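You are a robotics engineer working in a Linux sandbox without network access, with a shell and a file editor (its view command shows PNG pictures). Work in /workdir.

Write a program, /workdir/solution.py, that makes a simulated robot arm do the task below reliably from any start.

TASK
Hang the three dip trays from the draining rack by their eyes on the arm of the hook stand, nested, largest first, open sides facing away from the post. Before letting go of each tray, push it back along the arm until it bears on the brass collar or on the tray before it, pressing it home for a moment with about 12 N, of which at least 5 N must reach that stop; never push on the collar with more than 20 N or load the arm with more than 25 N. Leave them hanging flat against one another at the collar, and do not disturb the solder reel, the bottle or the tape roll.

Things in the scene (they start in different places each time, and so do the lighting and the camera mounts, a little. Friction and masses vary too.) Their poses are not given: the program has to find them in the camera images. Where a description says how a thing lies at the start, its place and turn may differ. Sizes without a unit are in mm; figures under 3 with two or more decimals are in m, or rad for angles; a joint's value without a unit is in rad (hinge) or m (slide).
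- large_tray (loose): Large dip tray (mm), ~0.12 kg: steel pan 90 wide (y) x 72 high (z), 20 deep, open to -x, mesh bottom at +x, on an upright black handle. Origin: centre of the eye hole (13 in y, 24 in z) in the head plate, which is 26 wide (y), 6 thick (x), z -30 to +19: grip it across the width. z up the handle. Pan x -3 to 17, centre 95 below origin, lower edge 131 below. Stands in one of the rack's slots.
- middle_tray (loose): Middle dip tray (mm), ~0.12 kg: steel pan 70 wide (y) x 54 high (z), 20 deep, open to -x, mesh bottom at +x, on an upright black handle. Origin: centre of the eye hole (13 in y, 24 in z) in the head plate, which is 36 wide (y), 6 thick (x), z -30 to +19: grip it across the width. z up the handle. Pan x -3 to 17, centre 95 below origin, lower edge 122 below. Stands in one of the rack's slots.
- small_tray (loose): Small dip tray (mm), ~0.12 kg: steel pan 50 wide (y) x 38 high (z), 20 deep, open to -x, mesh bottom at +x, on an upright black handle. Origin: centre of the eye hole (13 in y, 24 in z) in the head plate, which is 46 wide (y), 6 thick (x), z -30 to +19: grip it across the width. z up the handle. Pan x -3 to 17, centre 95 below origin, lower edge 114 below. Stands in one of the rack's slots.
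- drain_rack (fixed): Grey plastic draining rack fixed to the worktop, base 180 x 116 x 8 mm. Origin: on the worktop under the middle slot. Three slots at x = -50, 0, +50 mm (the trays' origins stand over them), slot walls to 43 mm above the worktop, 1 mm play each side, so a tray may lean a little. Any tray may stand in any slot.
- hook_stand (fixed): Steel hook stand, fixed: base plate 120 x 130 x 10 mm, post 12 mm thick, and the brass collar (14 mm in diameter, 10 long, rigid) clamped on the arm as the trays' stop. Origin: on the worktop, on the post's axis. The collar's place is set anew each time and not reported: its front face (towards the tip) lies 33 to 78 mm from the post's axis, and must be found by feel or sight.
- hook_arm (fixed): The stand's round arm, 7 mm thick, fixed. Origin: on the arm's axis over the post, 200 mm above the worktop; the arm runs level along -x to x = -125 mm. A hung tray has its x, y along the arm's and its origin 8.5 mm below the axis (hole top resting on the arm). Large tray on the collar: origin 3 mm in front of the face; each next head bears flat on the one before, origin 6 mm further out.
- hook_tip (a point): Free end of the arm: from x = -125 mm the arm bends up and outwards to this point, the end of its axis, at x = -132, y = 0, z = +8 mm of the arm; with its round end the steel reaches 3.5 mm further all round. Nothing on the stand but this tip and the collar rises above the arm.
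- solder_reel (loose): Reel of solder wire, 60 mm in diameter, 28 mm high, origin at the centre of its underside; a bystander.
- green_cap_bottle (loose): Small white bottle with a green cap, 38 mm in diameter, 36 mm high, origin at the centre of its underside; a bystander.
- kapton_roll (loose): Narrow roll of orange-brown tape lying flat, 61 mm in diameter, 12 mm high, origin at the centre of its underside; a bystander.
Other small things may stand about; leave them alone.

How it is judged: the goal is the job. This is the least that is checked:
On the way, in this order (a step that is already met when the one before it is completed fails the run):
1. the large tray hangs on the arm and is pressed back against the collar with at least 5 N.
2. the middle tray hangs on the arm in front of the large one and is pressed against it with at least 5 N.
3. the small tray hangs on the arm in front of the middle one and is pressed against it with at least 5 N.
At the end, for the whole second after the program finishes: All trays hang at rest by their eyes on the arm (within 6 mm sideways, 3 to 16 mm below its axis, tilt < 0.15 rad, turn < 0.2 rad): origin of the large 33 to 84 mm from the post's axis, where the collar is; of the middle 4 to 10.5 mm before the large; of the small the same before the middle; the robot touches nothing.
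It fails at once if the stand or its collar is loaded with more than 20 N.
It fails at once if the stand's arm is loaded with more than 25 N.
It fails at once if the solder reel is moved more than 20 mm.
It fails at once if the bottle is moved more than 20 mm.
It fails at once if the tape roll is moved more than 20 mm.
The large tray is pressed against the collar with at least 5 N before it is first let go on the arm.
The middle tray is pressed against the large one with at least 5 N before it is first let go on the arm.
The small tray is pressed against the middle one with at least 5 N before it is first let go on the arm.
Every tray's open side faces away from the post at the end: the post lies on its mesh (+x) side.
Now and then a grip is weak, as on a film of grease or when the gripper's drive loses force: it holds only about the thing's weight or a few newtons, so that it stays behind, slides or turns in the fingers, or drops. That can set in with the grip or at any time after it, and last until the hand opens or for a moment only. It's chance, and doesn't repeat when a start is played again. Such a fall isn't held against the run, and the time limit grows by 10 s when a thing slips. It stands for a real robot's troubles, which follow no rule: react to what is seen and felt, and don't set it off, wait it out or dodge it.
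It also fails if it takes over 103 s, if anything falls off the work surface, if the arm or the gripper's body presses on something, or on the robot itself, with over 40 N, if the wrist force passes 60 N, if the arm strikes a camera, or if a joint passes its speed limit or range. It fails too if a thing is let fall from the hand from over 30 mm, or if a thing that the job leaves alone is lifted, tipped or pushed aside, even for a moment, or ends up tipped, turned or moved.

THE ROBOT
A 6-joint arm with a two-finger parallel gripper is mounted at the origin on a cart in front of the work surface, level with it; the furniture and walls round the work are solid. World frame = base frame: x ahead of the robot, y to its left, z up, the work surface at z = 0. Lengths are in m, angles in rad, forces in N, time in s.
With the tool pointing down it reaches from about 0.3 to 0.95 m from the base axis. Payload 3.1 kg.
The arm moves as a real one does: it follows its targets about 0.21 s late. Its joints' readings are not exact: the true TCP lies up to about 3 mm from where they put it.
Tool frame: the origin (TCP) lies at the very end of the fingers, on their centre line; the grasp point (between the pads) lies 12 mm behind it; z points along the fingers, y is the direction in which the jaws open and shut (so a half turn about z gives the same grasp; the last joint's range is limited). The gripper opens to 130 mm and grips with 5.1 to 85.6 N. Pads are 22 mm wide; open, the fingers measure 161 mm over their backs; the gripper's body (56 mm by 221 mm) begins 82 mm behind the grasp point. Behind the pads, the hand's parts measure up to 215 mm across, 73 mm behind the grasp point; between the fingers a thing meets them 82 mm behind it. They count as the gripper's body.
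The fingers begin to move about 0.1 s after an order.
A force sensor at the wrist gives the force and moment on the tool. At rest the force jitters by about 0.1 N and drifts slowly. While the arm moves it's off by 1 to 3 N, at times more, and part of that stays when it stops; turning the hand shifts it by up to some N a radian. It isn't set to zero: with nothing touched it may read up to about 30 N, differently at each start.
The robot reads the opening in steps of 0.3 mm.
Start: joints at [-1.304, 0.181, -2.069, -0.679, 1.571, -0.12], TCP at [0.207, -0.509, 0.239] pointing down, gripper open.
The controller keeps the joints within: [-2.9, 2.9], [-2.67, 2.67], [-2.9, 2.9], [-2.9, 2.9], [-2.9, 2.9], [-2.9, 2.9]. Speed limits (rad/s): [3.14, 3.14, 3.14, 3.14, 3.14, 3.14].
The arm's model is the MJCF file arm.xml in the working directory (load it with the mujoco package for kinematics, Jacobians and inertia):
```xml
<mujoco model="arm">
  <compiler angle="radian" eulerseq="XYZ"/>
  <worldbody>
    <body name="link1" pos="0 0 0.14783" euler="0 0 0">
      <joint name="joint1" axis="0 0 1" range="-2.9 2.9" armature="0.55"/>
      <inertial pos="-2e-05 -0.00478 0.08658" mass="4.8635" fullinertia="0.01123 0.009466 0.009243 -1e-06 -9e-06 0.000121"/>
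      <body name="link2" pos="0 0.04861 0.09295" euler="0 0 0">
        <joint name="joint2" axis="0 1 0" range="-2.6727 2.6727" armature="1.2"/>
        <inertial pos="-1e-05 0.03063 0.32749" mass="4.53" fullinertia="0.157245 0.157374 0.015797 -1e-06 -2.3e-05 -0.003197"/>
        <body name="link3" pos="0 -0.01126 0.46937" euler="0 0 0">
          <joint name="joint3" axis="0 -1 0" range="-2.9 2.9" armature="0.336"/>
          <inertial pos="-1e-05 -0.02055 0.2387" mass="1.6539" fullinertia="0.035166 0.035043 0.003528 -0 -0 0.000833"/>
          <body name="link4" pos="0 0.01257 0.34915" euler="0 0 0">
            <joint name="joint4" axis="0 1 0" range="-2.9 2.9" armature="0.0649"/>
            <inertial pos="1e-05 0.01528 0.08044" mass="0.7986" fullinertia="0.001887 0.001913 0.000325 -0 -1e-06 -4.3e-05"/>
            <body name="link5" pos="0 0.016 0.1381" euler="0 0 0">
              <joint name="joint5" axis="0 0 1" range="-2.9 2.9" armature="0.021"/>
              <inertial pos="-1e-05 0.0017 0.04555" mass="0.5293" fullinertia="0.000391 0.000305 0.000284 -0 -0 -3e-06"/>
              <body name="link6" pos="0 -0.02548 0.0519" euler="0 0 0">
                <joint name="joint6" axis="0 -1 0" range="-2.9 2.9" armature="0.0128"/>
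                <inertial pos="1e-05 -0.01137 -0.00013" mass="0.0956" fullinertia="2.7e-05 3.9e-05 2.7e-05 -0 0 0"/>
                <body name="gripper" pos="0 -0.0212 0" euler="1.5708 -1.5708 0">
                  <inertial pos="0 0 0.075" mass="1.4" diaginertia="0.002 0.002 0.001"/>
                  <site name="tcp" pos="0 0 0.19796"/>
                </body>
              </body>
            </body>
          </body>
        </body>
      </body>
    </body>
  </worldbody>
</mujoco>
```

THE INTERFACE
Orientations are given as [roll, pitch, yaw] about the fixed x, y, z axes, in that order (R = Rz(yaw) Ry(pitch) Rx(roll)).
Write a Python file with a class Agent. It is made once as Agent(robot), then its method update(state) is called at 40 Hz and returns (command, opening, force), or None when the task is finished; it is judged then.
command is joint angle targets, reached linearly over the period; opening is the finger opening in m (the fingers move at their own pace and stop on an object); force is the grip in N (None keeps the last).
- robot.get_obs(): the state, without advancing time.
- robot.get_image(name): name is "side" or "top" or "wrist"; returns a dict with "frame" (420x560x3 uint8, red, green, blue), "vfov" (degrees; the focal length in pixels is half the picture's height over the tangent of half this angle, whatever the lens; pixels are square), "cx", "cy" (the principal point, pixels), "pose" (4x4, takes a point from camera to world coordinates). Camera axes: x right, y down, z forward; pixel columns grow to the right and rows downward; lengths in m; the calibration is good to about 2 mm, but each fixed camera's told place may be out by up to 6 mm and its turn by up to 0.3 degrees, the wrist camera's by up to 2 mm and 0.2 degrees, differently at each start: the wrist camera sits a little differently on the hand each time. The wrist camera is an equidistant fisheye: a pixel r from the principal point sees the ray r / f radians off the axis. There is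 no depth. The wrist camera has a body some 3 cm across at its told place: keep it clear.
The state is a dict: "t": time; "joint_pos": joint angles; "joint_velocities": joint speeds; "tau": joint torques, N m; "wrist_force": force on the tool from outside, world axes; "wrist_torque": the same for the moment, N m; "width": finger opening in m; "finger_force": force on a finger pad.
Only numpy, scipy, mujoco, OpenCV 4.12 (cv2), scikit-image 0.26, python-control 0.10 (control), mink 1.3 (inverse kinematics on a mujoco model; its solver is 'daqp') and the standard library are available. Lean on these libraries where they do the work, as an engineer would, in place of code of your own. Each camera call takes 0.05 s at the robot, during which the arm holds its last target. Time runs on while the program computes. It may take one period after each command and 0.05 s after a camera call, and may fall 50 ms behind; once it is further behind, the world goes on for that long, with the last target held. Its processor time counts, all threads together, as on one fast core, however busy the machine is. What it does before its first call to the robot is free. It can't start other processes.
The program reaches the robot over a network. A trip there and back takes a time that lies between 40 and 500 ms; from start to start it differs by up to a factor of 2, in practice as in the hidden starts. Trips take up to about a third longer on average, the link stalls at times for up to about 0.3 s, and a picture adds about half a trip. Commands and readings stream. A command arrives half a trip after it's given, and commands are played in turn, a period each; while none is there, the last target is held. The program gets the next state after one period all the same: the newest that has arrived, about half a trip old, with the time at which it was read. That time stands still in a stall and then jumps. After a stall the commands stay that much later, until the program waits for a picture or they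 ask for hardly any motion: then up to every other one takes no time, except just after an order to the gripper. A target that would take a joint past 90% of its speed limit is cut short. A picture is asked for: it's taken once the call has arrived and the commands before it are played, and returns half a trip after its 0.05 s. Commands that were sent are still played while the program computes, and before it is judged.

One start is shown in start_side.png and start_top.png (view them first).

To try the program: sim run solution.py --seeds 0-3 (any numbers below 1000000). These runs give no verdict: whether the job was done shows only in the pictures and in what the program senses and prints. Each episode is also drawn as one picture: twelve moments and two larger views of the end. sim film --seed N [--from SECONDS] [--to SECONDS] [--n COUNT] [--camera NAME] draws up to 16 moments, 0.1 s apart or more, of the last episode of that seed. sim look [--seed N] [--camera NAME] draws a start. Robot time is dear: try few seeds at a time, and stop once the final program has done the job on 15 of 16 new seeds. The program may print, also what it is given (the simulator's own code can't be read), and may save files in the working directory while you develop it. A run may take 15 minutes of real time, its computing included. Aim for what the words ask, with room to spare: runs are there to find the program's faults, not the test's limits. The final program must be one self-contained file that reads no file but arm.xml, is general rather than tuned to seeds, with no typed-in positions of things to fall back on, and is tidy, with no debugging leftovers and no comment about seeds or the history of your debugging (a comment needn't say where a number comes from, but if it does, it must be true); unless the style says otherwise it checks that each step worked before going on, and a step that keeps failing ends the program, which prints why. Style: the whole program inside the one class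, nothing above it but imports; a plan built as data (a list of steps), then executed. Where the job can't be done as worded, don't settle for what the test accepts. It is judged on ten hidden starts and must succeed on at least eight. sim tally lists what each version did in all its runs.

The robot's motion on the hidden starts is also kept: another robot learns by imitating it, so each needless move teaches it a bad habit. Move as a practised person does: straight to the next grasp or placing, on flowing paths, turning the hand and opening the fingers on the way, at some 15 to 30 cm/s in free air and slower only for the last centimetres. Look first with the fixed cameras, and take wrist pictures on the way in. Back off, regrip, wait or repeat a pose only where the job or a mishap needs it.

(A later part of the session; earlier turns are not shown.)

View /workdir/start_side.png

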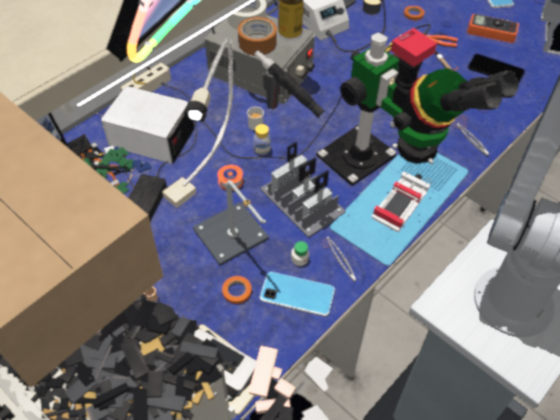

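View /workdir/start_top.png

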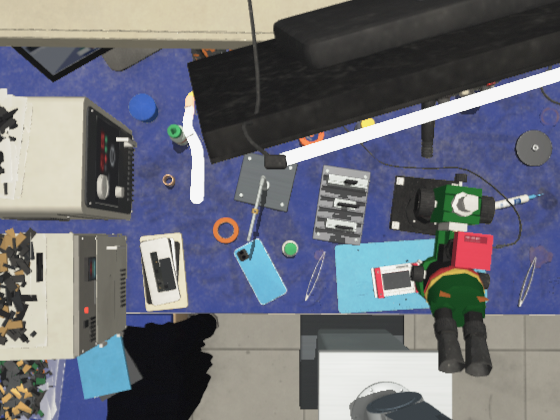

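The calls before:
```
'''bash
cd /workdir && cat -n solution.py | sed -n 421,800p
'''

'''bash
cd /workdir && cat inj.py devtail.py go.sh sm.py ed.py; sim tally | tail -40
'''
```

```text
   421	            routes.append(route + [goal])
   422	        return self.shortest_clear(routes, 0.04, 0.06, tray)
   423	
   424	    def choose_place(self, tray):
   425	        """The nearest patch of bare worktop on which the held tray can be stood, and the way there."""
   426	        cell, here = 0.004, self.vector(self.target @ self.held)
   427	        x, y = np.mgrid[0.28:0.66:cell, 0.0:0.56:cell]
   428	        u, v = np.mgrid[-18:19, -18:19] * cell
   429	        bare, spots = self.bench_map(self.top_view, "blue", x, y, 0), []
   430	        for yaw in np.arange(-0.3, 1.6, 0.3):
   431	            along, across = u * np.cos(yaw) + v * np.sin(yaw), v * np.cos(yaw) - u * np.sin(yaw)
   432	            patch = (np.abs(along - 0.007) < 0.028) & (np.abs(across) < self.TRAYS[tray][1] / 2 + 0.018)
   433	            free = cv2.filter2D(bare, -1, patch / patch.sum(), borderType=cv2.BORDER_CONSTANT)[::3, ::3] > 0.99
   434	            spots += [(*spot, yaw) for spot in zip(x[::3, ::3][free], y[::3, ::3][free])]
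   435	        spots.sort(key=lambda spot: np.linalg.norm((spot - here[[0, 1, 3]]) * (1, 1, 0.08)))
   436	        away = self.pose(*self.poses["stand"][:3, 0] * -0.02) @ self.target
   437	        for spot_x, spot_y, yaw in spots:
   438	            place = self.pose(spot_x, spot_y, self.standing_height(tray) - self.RACK_FLOOR, yaw)
   439	            hand = place @ np.linalg.inv(self.held)
   440	            route = [away, *(self.pose(z=z) @ hand for z in (here[2] - place[2, 3], 0.015, 0.003))]
   441	            if self.clearance(hand, "fingers", skip=tray) >= 2 * self.MARGIN and self.is_clear(route, self.FAST / 2, 0.02, 0, tray, 0.5):
   442	                return place, route
   443	        raise self.Mishap("there is no free place on the bench")
   444	
   445	    def is_clear(self, route, speed, radius, way_out, mover, caution):
   446	        """Whether the path that the lagging arm will take is clear after its first `way_out` metres.
   447	        The margin grows towards the middle, where the arm is fast."""
   448	        samples = self.trajectory(route, speed, radius)
   449	        samples = np.pad(samples, ((0, 12), (0, 0)), mode="edge")
   450	        follow = self.DT / (self.LAG + self.DT)
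   451	        path = samples[0] + lfilter([follow], [1, follow - 1], samples - samples[0], axis=0)
   452	        along = np.r_[0, np.cumsum(np.linalg.norm(np.diff(path[:, :3], axis=0), axis=1))]
   453	        stations = np.arange(way_out, along[-1], 0.01)
   454	        stations = np.concatenate([stations[first::5] for first in (2, 0, 4, 1, 3)])    # coarse to fine
   455	        margins = caution * np.clip(0.1 * np.minimum(stations, along[-1] - stations), 0.8 * self.MARGIN, 0.028)
   456	        return all(self.clearance(self.pose(*vector), mover) >= margin
   457	                   for vector, margin in zip(path[np.searchsorted(along, stations)], margins))
   458	
   459	    def shortest_clear(self, routes, radius, way_out, mover):
   460	        def length(route):
   461	            return np.linalg.norm(np.diff([pose[:3, 3] for pose in [self.target, *route]], axis=0), axis=1).sum()
   462	
   463	        for caution, route in itertools.product((1, 0.5), sorted(routes, key=length)):
   464	            if self.is_clear(route, self.FAST, radius, way_out, mover, caution):
   465	                return route
   466	        raise self.Mishap("there is no clear route")
   467	
   468	    # ------------------------------------------------------------------ robot model
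   469	
   470	    def build_model(self):
   471	        spec = mujoco.MjSpec.from_file("arm.xml")
   472	        solids = list(self.SOLIDS)
   473	        for tray, (head, width, height) in self.TRAYS.items():
   474	            top, bottom = self.PAN_CENTRE + height / 2, self.PAN_CENTRE - height / 2
   475	            solids += [(tray, tray, "box", (-0.003, -head / 2, top, 0.003, head / 2, self.HEAD_TOP), 0),
   476	                       (tray, tray, "box", (-0.003, -width / 2, bottom, 0.017, width / 2, top), 0)]
   477	        for name in ("rack", "stand", *self.TRAYS):
   478	            spec.worldbody.add_body(name=name, mocap=True)
   479	        for number, (_, body, shape, ends, radius) in enumerate(solids):
   480	            a, b = np.reshape(ends, (2, 3))
   481	            form = dict(pos=(a + b) / 2, size=(b - a) / 2) if shape == "box" else dict(fromto=ends, size=(radius, 0, 0))
   482	            spec.body(body).add_geom(name=str(number), type=getattr(mujoco.mjtGeom, "mjGEOM_" + shape.upper()), **form)
   483	        self.model = spec.compile()
   484	        self.groups = {}
   485	        for number, solid in enumerate(solids):
   486	            self.groups.setdefault(solid[0], []).append(self.model.geom(str(number)).id)
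   487	        self.config = mink.Configuration(self.model)
   488	        self.task = mink.FrameTask("tcp", "site", position_cost=1.0, orientation_cost=0.3)
   489	        self.limits = [mink.ConfigurationLimit(self.model)]
   490	
   491	    def hand_pose(self, joints):
   492	        self.config.update(np.asarray(joints))
   493	        return self.config.get_transform_frame_to_world("tcp", "site").as_matrix() @ self.FLIP
   494	
   495	    def solve(self, hand, joints):
   496	        """Joint angles for a hand pose, starting from the given ones."""
   497	        self.config.update(joints)
   498	        self.task.set_target(mink.SE3.from_matrix(hand @ self.FLIP))
   499	        for _ in range(12):
   500	            step = mink.solve_ik(self.config, [self.task], 1.0, "daqp", damping=1e-6, limits=self.limits)
   501	            self.config.integrate_inplace(step * min(1, 0.4 / (np.abs(step).max() + 1e-9)), 1.0)
   502	            if np.abs(step).max() < 0.01:
   503	                break
   504	        return self.config.q
   505	
   506	    def compliance(self):
   507	        """How far the TCP's target must move for each newton of push."""
   508	        jacobian = np.zeros((3, 6))
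   509	        self.config.update(self.joints)
   510	        mujoco.mj_jacSite(self.model, self.config.data, jacobian, None, self.model.site("tcp").id)
   511	        return jacobian / self.JOINT_STIFFNESS @ jacobian.T
   512	
   513	    def clearance(self, hand, mover=None, skip=None):
   514	        """Least distance (up to 30 mm) from the robot to the bench equipment and from the mover
   515	        ("fingers" or the held tray) to everything else but `skip`."""
   516	        poses = {**self.poses, mover: hand @ self.held} if mover in self.TRAYS else self.poses
   517	        for name, pose in poses.items():
   518	            index = self.model.body(name).mocapid[0]
   519	            self.config.data.mocap_pos[index] = pose[:3, 3]
   520	            mujoco.mju_mat2Quat(self.config.data.mocap_quat[index], pose[:3, :3].flatten())
   521	        opening = self.TRAYS[mover][0] if mover in self.TRAYS else self.TRAYS[skip][0] + self.PLAY if skip else self.opening
   522	        self.model.geom_pos[self.groups["fingers"][:2], 1] = opening / 2 + 0.01, -opening / 2 - 0.01
   523	        self.solve(hand, self.joints)
   524	        pairs = [("robot", "cell")]
   525	        if mover:
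   526	            others = [name for name in poses if name not in (mover, skip)]
   527	            pairs += [(mover, "cell"), *itertools.product({mover, "fingers", "robot"}, others)]
   528	        # An overlap is negative; exactly zero is a query that failed on solids far apart.
   529	        return min(mujoco.mj_geomDistance(self.model, self.config.data, a, b, 0.03, None) or 0.03
   530	                   for one, other in pairs for a in self.groups[one] for b in self.groups[other])
   531	
   532	    # ------------------------------------------------------------------ motion and feel
   533	
   534	    @staticmethod
   535	    def pose(x=0.0, y=0.0, z=0.0, yaw=0.0, roll=0.0, pitch=0.0):
   536	        matrix = np.eye(4)
   537	        matrix[:3, :3] = Rotation.from_euler("ZXY", (yaw, roll, pitch)).as_matrix()
   538	        matrix[:3, 3] = x, y, z
   539	        return matrix
   540	
   541	    @staticmethod
   542	    def vector(pose):
   543	        return np.r_[pose[:3, 3], Rotation.from_matrix(pose[:3, :3]).as_euler("ZXY")]
   544	
   545	    def command(self, hand):
   546	        self.target = hand
   547	        self.joints = self.solve(hand, self.joints)
   548	
   549	    def round_corners(self, route, radius):
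   550	        """Dense pose vectors from the present target along the route, and the leg each lies on."""
   551	        points = np.array([self.vector(pose) for pose in [self.target, *route]])
   552	        share = np.linspace(0, 1, 25)[1:, None]
   553	        path, legs = [points[:1]], [0]
   554	        for leg, (a, b) in enumerate(zip(points, points[1:])):
   555	            start = path[-1][-1]
   556	            if leg == len(route) - 1:
   557	                path.append(start + share * (b - start))
   558	                legs += [leg] * len(share)
   559	            else:
   560	                enter, leave = (b + (p - b) * min(0.5, radius / (np.linalg.norm((p - b)[:3]) + 1e-9))
   561	                                for p in (a, points[leg + 2]))
   562	                path += [start + share * (enter - start), b + (1 - share) ** 2 * (enter - b) + share ** 2 * (leave - b)]
   563	                legs += [leg] * 2 * len(share)
   564	        return np.vstack(path), np.array(legs)
   565	
   566	    def trajectory(self, route, speed, radius):
   567	        """Pose vectors, one per period, for a route; `speed` is one value or one per leg."""
   568	        path, legs = self.round_corners(route, radius)
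   569	        steps = np.diff(path, axis=0) * (1, 1, 1, 0.2, 0.2, 0.2)
   570	        keep = np.r_[True, np.linalg.norm(steps, axis=1) > 1e-7]
   571	        path, legs, steps = path[keep], legs[keep], steps[keep[1:]]
   572	        if len(path) < 3:
   573	            return path
   574	        lengths = np.linalg.norm(steps, axis=1)
   575	        bend = np.linalg.norm(np.diff(steps / lengths[:, None], axis=0), axis=1) / np.minimum(lengths[1:], lengths[:-1])
   576	        speeds = np.minimum(np.broadcast_to(speed, len(route))[legs],
   577	                            np.r_[0, np.sqrt(1.5 * self.ACCELERATION / (bend + 1e-9)), 0])
   578	        along = np.r_[0, np.cumsum(lengths)]
   579	        speeds = np.sqrt((speeds ** 2 + 2 * self.ACCELERATION * np.abs(along[:, None] - along)).min(axis=1))
   580	        times = np.r_[0, np.cumsum(2 * lengths / (speeds[1:] + speeds[:-1]))]
   581	        ticks = np.arange(-self.DT, times[-1] + 3 * self.DT, self.DT)
   582	        samples = np.column_stack([np.interp(ticks, times, column) for column in path.T])
   583	        return uniform_filter1d(samples, 5, axis=0, mode="nearest")
   584	
   585	    def glide(self, route, speed, radius=0.0, opening=None, limit=15.0, kind=None, tray=None):
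   586	        """Follow a route in one flowing move, with the fingers taking the given opening on the way.
   587	        The move stops if the held `tray` is lost, or with a mishap of the given `kind` if the force
   588	        changes by more than `limit`."""
   589	        samples, first = self.trajectory(route, speed, radius), len(self.forces)
   590	        for tick, sample in enumerate(samples):
   591	            self.command(self.pose(*sample))
   592	            if opening is not None and tick > 0.4 * len(samples):
   593	                self.opening = opening
   594	            yield
   595	            if tray:
   596	                self.check_held(tray)
   597	            self.free_force = np.median(self.forces[first:first + 16], axis=0)
   598	            if np.linalg.norm(np.median(self.forces[first:][-5:], axis=0) - self.free_force) > limit:
   599	                self.command(self.hand_pose(self.state["joint_pos"]))
   600	                raise self.Mishap("something is in the way", kind)
   601	
   602	    def push(self, age=0):
   603	        """The force that the hand exerts, `age` periods ago."""
   604	        return self.free_force - np.mean(self.forces[-3 - age:][:3], axis=0)
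   605	
   606	    def wait(self, seconds, until=lambda: False):
   607	        for _ in range(round(seconds / self.DT)):
   608	            if until():
   609	                return
   610	            yield
   611	
   612	    # ------------------------------------------------------------------ vision
   613	
   614	    def picture(self, name):
   615	        return {**self.robot.get_image(name), "fisheye": name == "wrist"}
   616	
   617	    @staticmethod
   618	    def project(image, points):
   619	        local = (points - image["pose"][:3, 3]) @ image["pose"][:3, :3]
   620	        focal = len(image["frame"]) / 2 / np.tan(np.radians(image["vfov"]) / 2)
   621	        radial = np.hypot(local[..., 0], local[..., 1]) + 1e-12
   622	        scale = np.arctan2(radial, local[..., 2]) / radial if image["fisheye"] else 1 / local[..., 2]
   623	        return local[..., :2] * focal * scale[..., None] + (image["cx"], image["cy"])
   624	
   625	    @staticmethod
   626	    def feature(image, name):
   627	        """A map of the picture that is high on one kind of surface."""
   628	        if name not in image:
   629	            red, green, blue = cv2.split(image["frame"].astype(np.float32))
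   630	            high, low = np.maximum(np.maximum(red, green), blue), np.minimum(np.minimum(red, green), blue)
   631	            image[name] = {
   632	                "grey": lambda: np.clip((0.36 - (high - low) / (high + 5)) / 0.14, 0, 1) * np.clip((high - 35) / 15, 0, 1),
   633	                "ridge": lambda: np.clip(cv2.morphologyEx(red, cv2.MORPH_TOPHAT, np.ones((7, 7))) / 60, 0, 1),
   634	                "black": lambda: np.clip(np.log(130 / (high + 5)) / np.log(6), 0, 1.3),
   635	                "blue": lambda: (blue > 1.2 * np.maximum(red, green) + 3).astype(np.float32),
   636	                "dark": lambda: 1 - high / 255,
   637	                "steel": lambda: np.clip((red - 0.6 * blue + 15) / 70, 0, 1),
   638	                "brass": lambda: np.clip((np.minimum(green, 2 * red - green) - blue) / (0.35 * high + 5), 0, 1),
   639	            }[name]()
   640	        return image[name]
   641	
   642	    def bench_map(self, image, name, x, y, z):
   643	        """A feature as it lies on the level grid x, y at height z."""
   644	        pixels = self.project(image, np.dstack([x, y, np.full_like(x, z)])).astype(np.float32)
   645	        return cv2.remap(self.feature(image, name), pixels, None, cv2.INTER_LINEAR)
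   646	
   647	    def search_bench(self, layers):
   648	        """The best few (score, pose) on the bench for level rectangles (image, feature, z, x0, x1, half width)."""
   649	        cell, rim = 0.004, 0.012
   650	        x, y = np.mgrid[0.25:0.8:cell, -0.15:0.6:cell]
   651	        u, v = np.mgrid[-39:40, -39:40] * cell
   652	        planes = [self.bench_map(image, name, x, y, z) for image, name, z, *_ in layers]
   653	        yaws, scores = np.arange(-0.6, 0.61, 0.03), []
   654	        for yaw in yaws:
   655	            along, across = u * np.cos(yaw) + v * np.sin(yaw), v * np.cos(yaw) - u * np.sin(yaw)
   656	            score = 0
   657	            for plane, (*_, x0, x1, half) in zip(planes, layers):
   658	                out = np.maximum(np.maximum(x0 - along, along - x1), np.abs(across) - half)
   659	                cover = np.clip(0.5 - out / cell, 0, 1)
   660	                inner, outer = cover * (out > -2 * rim), (1 - cover) * (out < rim)
   661	                kernel = (inner / inner.sum() - outer / outer.sum()).astype(np.float32)
   662	                score = score + cv2.filter2D(plane, -1, kernel, borderType=cv2.BORDER_CONSTANT) / len(layers)
   663	            scores.append(score)
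   664	        best = np.max(scores, axis=0)
   665	        peaks = peak_local_max(best, min_distance=20, threshold_rel=0.7, exclude_border=False, num_peaks=3)
   666	        return [(best[i, j], self.pose(x[i, j], y[i, j], 0, yaws[np.argmax([score[i, j] for score in scores])])) for i, j in peaks]
   667	
   668	    @staticmethod
   669	    def edge(a, b, outward, eye, count=8):
   670	        """Rows (point, normal) along an edge; the normals are square to the line of sight."""
   671	        a, b = np.asarray(a, float), np.asarray(b, float)
   672	        points = a + np.linspace(0.12, 0.88, count)[:, None] * (b - a)
   673	        normal = np.cross(b - a, eye - a)
   674	        normal *= np.copysign(1 / np.linalg.norm(normal), normal @ outward)
   675	        return np.hstack([points, np.tile(normal, (count, 1))])
   676	
   677	    def box_outline(self, low, high, eye):
   678	        ends, rows = np.array([low, high], float), []
   679	        for axis, i, j in itertools.product(range(3), (0, 1), (0, 1)):
   680	            p, q = (axis + 1) % 3, (axis + 2) % 3
   681	            corners, outward = ends.copy(), np.zeros(3)
   682	            corners[:, p], corners[:, q] = ends[i, p], ends[j, q]
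   683	            outward[[p, q]] = 2 * i - 1, 2 * j - 1
   684	            facing = (eye - corners[0]) * outward
   685	            seen_length = np.linalg.norm(np.cross(corners[1] - corners[0], eye)) / np.linalg.norm(eye)
   686	            if facing[p] * facing[q] < 0 and seen_length > 0.002:
   687	                rows.append(self.edge(*corners, outward, eye, int(np.clip(seen_length / 0.001, 4, 10))))
   688	        return np.vstack(rows)
   689	
   690	    def rod_outline(self, a, b, radius, eye, count):
   691	        normal = np.cross(np.subtract(b, a), eye - a)
   692	        normal *= radius / np.linalg.norm(normal)
   693	        return np.vstack([self.edge(a + side, b + side, side, eye, count) for side in (normal, -normal)])
   694	
   695	    def head_outline(self, tray):
   696	        half, thick = self.TRAYS[tray][0] / 2, self.HEAD_THICKNESS / 2
   697	
   698	        def outline(eye):
   699	            rows = [self.box_outline((-thick, -half, self.HEAD_BOTTOM), (thick, half, self.HEAD_TOP), eye)]
   700	            if abs(eye[0]) > 0.33 * abs(eye[2]):    # the camera sees through the eye
   701	                x = np.copysign(thick, eye[0] * eye[2])
   702	                rows += [self.edge((side * x, -0.004, side * 0.012), (side * x, 0.004, side * 0.012), (0, 0, -side), eye, 6)
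   703	                         for side in (1, -1)]
   704	            return [("black", np.vstack(rows))]
   705	        return outline
   706	
   707	    def tray_outline(self, tray):
   708	        _, width, height = self.TRAYS[tray]
   709	        low, high = (-0.003, -width / 2, self.PAN_CENTRE - height / 2), (0.017, width / 2, self.PAN_CENTRE + height / 2)
   710	        return lambda eye: [*self.head_outline(tray)(eye), ("steel", self.box_outline(low, high, eye))]
   711	
   712	    def collar_outline(self, eye, face=0.0):
   713	        across = np.cross((1, 0, 0), eye)
   714	        across /= np.linalg.norm(across)
   715	        up = np.cross(across, (1, 0, 0))
   716	        rows = [self.rod_outline((face, 0, 0), (face + 0.01, 0, 0), 0.007, eye, 6)]
   717	        for x, sign, side in itertools.product((face,), (-1, 1), (-1, 1)):
   718	            x += 0.01 * (sign > 0)
   719	            rim = (x, 0, 0) + up * 0.0048 * np.sign(sign * (x - eye[0]))
   720	            rows.append(self.edge(rim + across * side * 0.004, rim + across * side * 0.006, (sign, 0, 0), eye, 3))
   721	        return [("brass", np.vstack(rows))]
   722	
   723	    def arm_outline(self, eye):
   724	        """The free length of the arm and the collar."""
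   725	        face = self.stop_x + self.HEAD_THICKNESS / 2
   726	        return [("steel", self.rod_outline((face, 0, 0), self.ARM_BEND, self.ARM_RADIUS, eye, 20)),
   727	                *self.collar_outline(eye, face)]
   728	
   729	    def stand_outline(self, eye):
   730	        rods = (((0, 0, 0), self.ARM_BEND, self.ARM_RADIUS, eye, 20), (self.ARM_BEND, self.ARM_TIP, self.ARM_RADIUS, eye, 4),
   731	                ((0, 0, -0.02), (0, 0, -0.1), 0.006, eye, 10))
   732	        return [("steel", np.vstack([self.rod_outline(*rod) for rod in rods])),
   733	                ("steel", self.box_outline((-0.05, -0.065, -0.2), (0.07, 0.065, -0.19), eye))]
   734	
   735	    def sample(self, image, name, pixels):
   736	        return map_coordinates(self.feature(image, name), [pixels[..., 1], pixels[..., 0]], order=1, mode="nearest")
   737	
   738	    @staticmethod
   739	    def evidence(name, step):
   740	        """A step down outwards speaks for an edge; a black head may also stand before something blacker."""
   741	        return np.maximum(step, -0.6 * step * (name == "black"))
   742	
   743	    def contrast(self, image, pose, outline, offsets):
   744	        """For each offset of the pose, the mean step of the features across the outline."""
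   745	        moved = np.tile(np.eye(4), (len(offsets), 1, 1))
   746	        moved[:, :3, :3] = Rotation.from_euler("ZXY", offsets[:, 3:]).as_matrix()
   747	        moved[:, :3, 3] = offsets[:, :3]
   748	        moved = pose @ moved
   749	        eye = (np.linalg.inv(pose) @ image["pose"])[:3, 3]
   750	        reach = 0.0045 * np.linalg.norm(eye)
   751	        steps = []
   752	        for name, rows in outline(eye):
   753	            inside, outside = (self.sample(image, name, self.project(
   754	                image, (rows[:, :3] + side * rows[:, 3:]) @ moved[:, :3, :3].transpose(0, 2, 1) + moved[:, None, :3, 3]))
   755	                for side in (-reach, reach))
   756	            steps.append(self.evidence(name, inside - outside))
   757	        return np.hstack(steps).mean(axis=1)
   758	
   759	    @staticmethod
   760	    def grid(span):
   761	        ticks = [np.linspace(-s, s, 1 + 2 * int(np.ceil(s / step))) for s, step in zip(span, (0.0015,) * 3 + (0.03, 0.05, 0.025))]
   762	        return np.array(list(itertools.product(*ticks)))
   763	
   764	    def fit(self, image, pose, outline, sigma, span):
   765	        """Fit an outline to the picture's edges: a grid search over `span`, then robust least squares
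   766	        with the prior `sigma` (0 fixes a coordinate). The heads' rounded edges all show a little inside
   767	        their outline; that shift is fitted too. Returns the pose and the share of edges found."""
   768	        offsets = self.grid(span)
   769	        stray = np.square(offsets / (np.array(span) + 1e-9)).sum(axis=1)
   770	        offset = offsets[(self.contrast(image, pose, outline, offsets) * (1 - 0.05 * np.sqrt(stray))).argmax()]
   771	        sigma = np.array(sigma)
   772	        free = sigma > 0
   773	        parts = outline((np.linalg.inv(pose @ self.pose(*offset)) @ image["pose"])[:3, 3])
   774	        rows = np.vstack([part for _, part in parts])
   775	        names = np.concatenate([[name] * len(part) for name, part in parts])
   776	
   777	        def pixels(values, outward=0.0):
   778	            offset[free] = values[1:] * sigma[free]
   779	            moved = pose @ self.pose(*offset)
   780	            return self.project(image, (rows[:, :3] + outward * rows[:, 3:]) @ moved[:3, :3].T + moved[:3, 3])
   781	
   782	        values = np.r_[0, offset[free] / sigma[free]]
   783	        reach = np.arange(-4, 4.01, 0.25)
   784	        for spread in (2.0, 1.2):
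   785	            start = pixels(values)
   786	            normals = pixels(values, 0.0005) - start
   787	            normals /= np.linalg.norm(normals, axis=1, keepdims=True)
   788	            lines = start[:, None] + reach[:, None] * normals[:, None]
   789	            fall, linear = np.zeros((2, len(rows), len(reach)))
   790	            for name in set(names):
   791	                for slope, kind in ((fall, name), (linear, name.replace("black", "dark"))):
   792	                    slope[names == name] = self.evidence(name, -np.gradient(self.sample(image, kind, lines[names == name]), axis=1))
   793	            peak = reach[(fall * np.exp(-0.5 * (reach / spread) ** 2)).argmax(axis=1)]
   794	            near = np.abs(reach - peak[:, None]) <= 1.5
   795	            shift = (linear * near) @ reach / ((linear * near).sum(axis=1) + 1e-9)
   796	            clear = (fall * near).sum(axis=1) > 0.1
   797	
   798	            def misfit(values):
   799	                return (((pixels(values) - start) * normals).sum(axis=1) + values[0] * (names == "black") - shift)[clear]
   800
```

```text

_B=Agent
class Agent(_B):
    """Fault injection: low grip for large until it opens; middle left behind once; small slips off on the arm."""
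    done=set();mode=None;n=0
    def update(s,st):
        st=dict(st)
        if s.mode=='fake' and st['finger_force']>5: st['finger_force']=20
        r=super().update(st)
        if r is None:return r
        q,w,f=r;k=len(s.hung)
        if k==0 and s.cur=='carry' and 'a' not in s.done:s.done.add('a');s.mode='fake'
        if s.mode=='fake':
            f=5.1
            if w>.03:s.mode=None
        if k==1 and s.cur=='carry' and 'b' not in s.done:s.done.add('b');s.mode='slide';s.n=0
        if k==2 and s.cur=='press' and 'c' not in s.done:s.done.add('c');s.mode='off';s.n=0
        if s.mode=='slide':
            s.n+=1;w=.040 if s.n<32 else 0
            if s.n>=32:s.mode=None
        if s.mode=='off':
            s.n+=1;w=.05
            if s.n==25:s.mode=None;s.fakew=True
        if getattr(s,'fakew',0) and s.cur=='press':
            s.fakew=False;s.TRAYS=dict(s.TRAYS);g=s.check_held
            def once(t):
                s.check_held=g;s.state=dict(s.state,width=0.);g(t)
            s.check_held=once
        if k==2 and 'c' in s.done and s.cur=='press' and 'd' not in s.done: w=.05
        if k==2 and 'c' in s.done and s.cur=='reach':s.done.add('d')
        return q,w,f

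import pickle, zlib, time
np.set_printoptions(precision=4,suppress=True,linewidth=160)
_A=Agent
class Agent(_A):
    def __init__(s,robot):
        s.log=[];s.ims=[];s.fits=[];s.cur=None;s.key=None
        for n in [p for p in dir(_A) if p in STEPS]:
            def w(*a,_f=getattr(s,n),_n=n):
                s.cur=_n;print('%.1f'%s.state['t'],_n,*a,{'grasp':lambda:np.array(s.lean.get(a[0])),'press':lambda:round(s.stop_x,4)}.get(_n,lambda:'')());yield from _f(*a)
            setattr(s,n,w)
        super().__init__(robot)
    def picture(s,n):
        im=super().picture(n);s.ims.append(dict(im,cur=s.cur,t=s.state['t']))
        if s.key is None:s.key=zlib.crc32(im['pose'].tobytes());print('KEY',s.key)
        return im
    def fit(s,image,pose,outline,sigma,span,**k):
        t=time.process_time();f,q=super().fit(image,pose,outline,sigma,span,**k);v=s.vector(np.linalg.inv(pose)@f)
        print('     fit q=%.2f d(mm)'%q,(v[:3]*1e3).round(1),v[3:].round(3),'%.0fms'%(1e3*(time.process_time()-t)))
        s.fits.append((len(s.ims)-1,pose,f,outline((np.linalg.inv(f)@image['pose'])[:3,3]),q));return f,q
    def save(s): pickle.dump(dict(log=s.log,ims=s.ims,fits=s.fits,poses=s.poses),open('/workdir/data/r_%d.pkl'%s.key,'wb'))
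    def update(s,st):
        t=time.process_time()
        try:r=super().update(st)
        except BaseException: s.save();raise
        t=time.process_time()-t
        if t>.12:print('     cpu %.2f'%t,s.cur)
        s.log.append(dict(st,target=s.target.copy(),opening=s.opening,cur=s.cur,stand=s.poses.get('stand'),held=s.held))
        if r is None or len(s.log)%400==0:s.save()
        return r
STEPS='survey overview reach grasp carry sight thread press release inspect set_down straighten unthread find pick_up stand_up'.split()
#!/bin/bash
cat solution.py devtail.py $2 > dev.py; sim run dev.py --seeds $1 | tee run.log
python - <<'P'
import re,os
for b in re.split(r'(?m)^(?=seed \d+:)',open('run.log').read()):
    m=re.match(r'seed (\d+):',b);k=re.search(r'KEY (\d+)',b)
    if m and k and os.path.exists(f'data/r_{k[1]}.pkl'): os.replace(f'data/r_{k[1]}.pkl',f'data/run{m[1]}.pkl')
P
import re,sys,pickle,numpy as np
for b in re.split(r'(?m)^(?=seed \d+:)',open('run.log').read()):
    m=re.match(r'seed (\d+):',b)
    if not m: continue
    L=b.splitlines();print(L[0],re.search(r"\{.*\}",b)[0])
    q=re.findall(r'q=(\S+)',b);print('    q',*q,'| lean',*re.findall(r'grasp \w+ (\[.*\])',b))
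    print('    held',*re.findall(r'sight.*\n.*d\(mm\) (\[.*?\]) \[.* (\S+?) ?\]',b))
    for l in L[3:]:
        if not re.match(r'\s+(\d+\.\d |fit|cpu|KEY)|seed|\d+ run',l):print(l)
    D=pickle.load(open(f'data/run{m[1]}.pkl','rb'));G=D['log'];o={};F=np.array([l['wrist_force'] for l in G]);i0=0
    for i,l in enumerate(G):
        if l['cur']!=G[i0]['cur']:i0=i
        if i>i0+8 and l['cur'] not in('press','release') and i0>0 and not(G[i0-1]['cur']=='release' and i<i0+20):
            o[l['cur']]=max(o.get(l['cur'],0),round(float(np.linalg.norm(np.median(F[i-4:i+1],0)-np.median(F[i0+4:i0+40],0))),1))
    ff=np.array([l['finger_force'] for l in G if l['cur'] in('sight','thread','press')])
    print('    F',o,'min grip',ff.min() if len(ff) else None)
class Ed:
    def __enter__(s): s.s=open('solution.py').read();return s
    def __call__(s,a,b):
        assert s.s.count(a)==1,(s.s.count(a),a);s.s=s.s.replace(a,b)
    def between(s,a,b,new):
        i=s.s.index(a);j=s.s.index(b,i) if b else len(s.s);s.s=s.s[:i]+new+s.s[j:]
    def __exit__(s,t,*a):
        if t is None: open('solution.py','w').write(s.s)
version 1, probe.py: 4 runs, on seeds 0-3; peak wrist force 0 N, highest fall 0 mm, largest shift of a thing to be left alone 0 mm
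version 2, probe.py: 12 runs, on seeds 0-11; peak wrist force 0 N, highest fall 0 mm, largest shift of a thing to be left alone 0 mm
version 3, e1.py: 1 runs, on seeds 3; peak wrist force 2 N, highest fall 0 mm, largest shift of a thing to be left alone 0 mm
version 4, e2.py: 1 runs, on seeds 3; peak wrist force 16 N, highest fall 0 mm, largest shift of a thing to be left alone 0 mm
version 5, e3.py: 1 runs, on seeds 3; peak wrist force 2 N, highest fall 0 mm, largest shift of a thing to be left alone 0 mm
version 6, dev.py: 1 runs, on seeds 9; peak wrist force 11 N, highest fall 0 mm, largest shift of a thing to be left alone 0 mm
version 7, dev.py: 3 runs, on seeds 0,3,9; peak wrist force 14 N, highest fall 0 mm, largest shift of a thing to be left alone 0 mm
version 8, dev.py: 8 runs, on seeds 0-2,4-8; peak wrist force 19 N, highest fall 0 mm, largest shift of a thing to be left alone 0 mm
version 9, dev.py: 2 runs, on seeds 7-8; peak wrist force 14 N, highest fall 0 mm, largest shift of a thing to be left alone 0 mm
version 10, dev.py: 8 runs, on seeds 10-17; peak wrist force 61 N, highest fall 0 mm, largest shift of a thing to be left alone 0 mm
version 11, dev.py: 4 runs, on seeds 10-12,15; peak wrist force 14 N, highest fall 98 mm, largest shift of a thing to be left alone 0 mm
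version 12, dev.py: 1 runs, on seeds 12; peak wrist force 13 N, highest fall 0 mm, largest shift of a thing to be left alone 0 mm
The program as it stands hasn't run.
```

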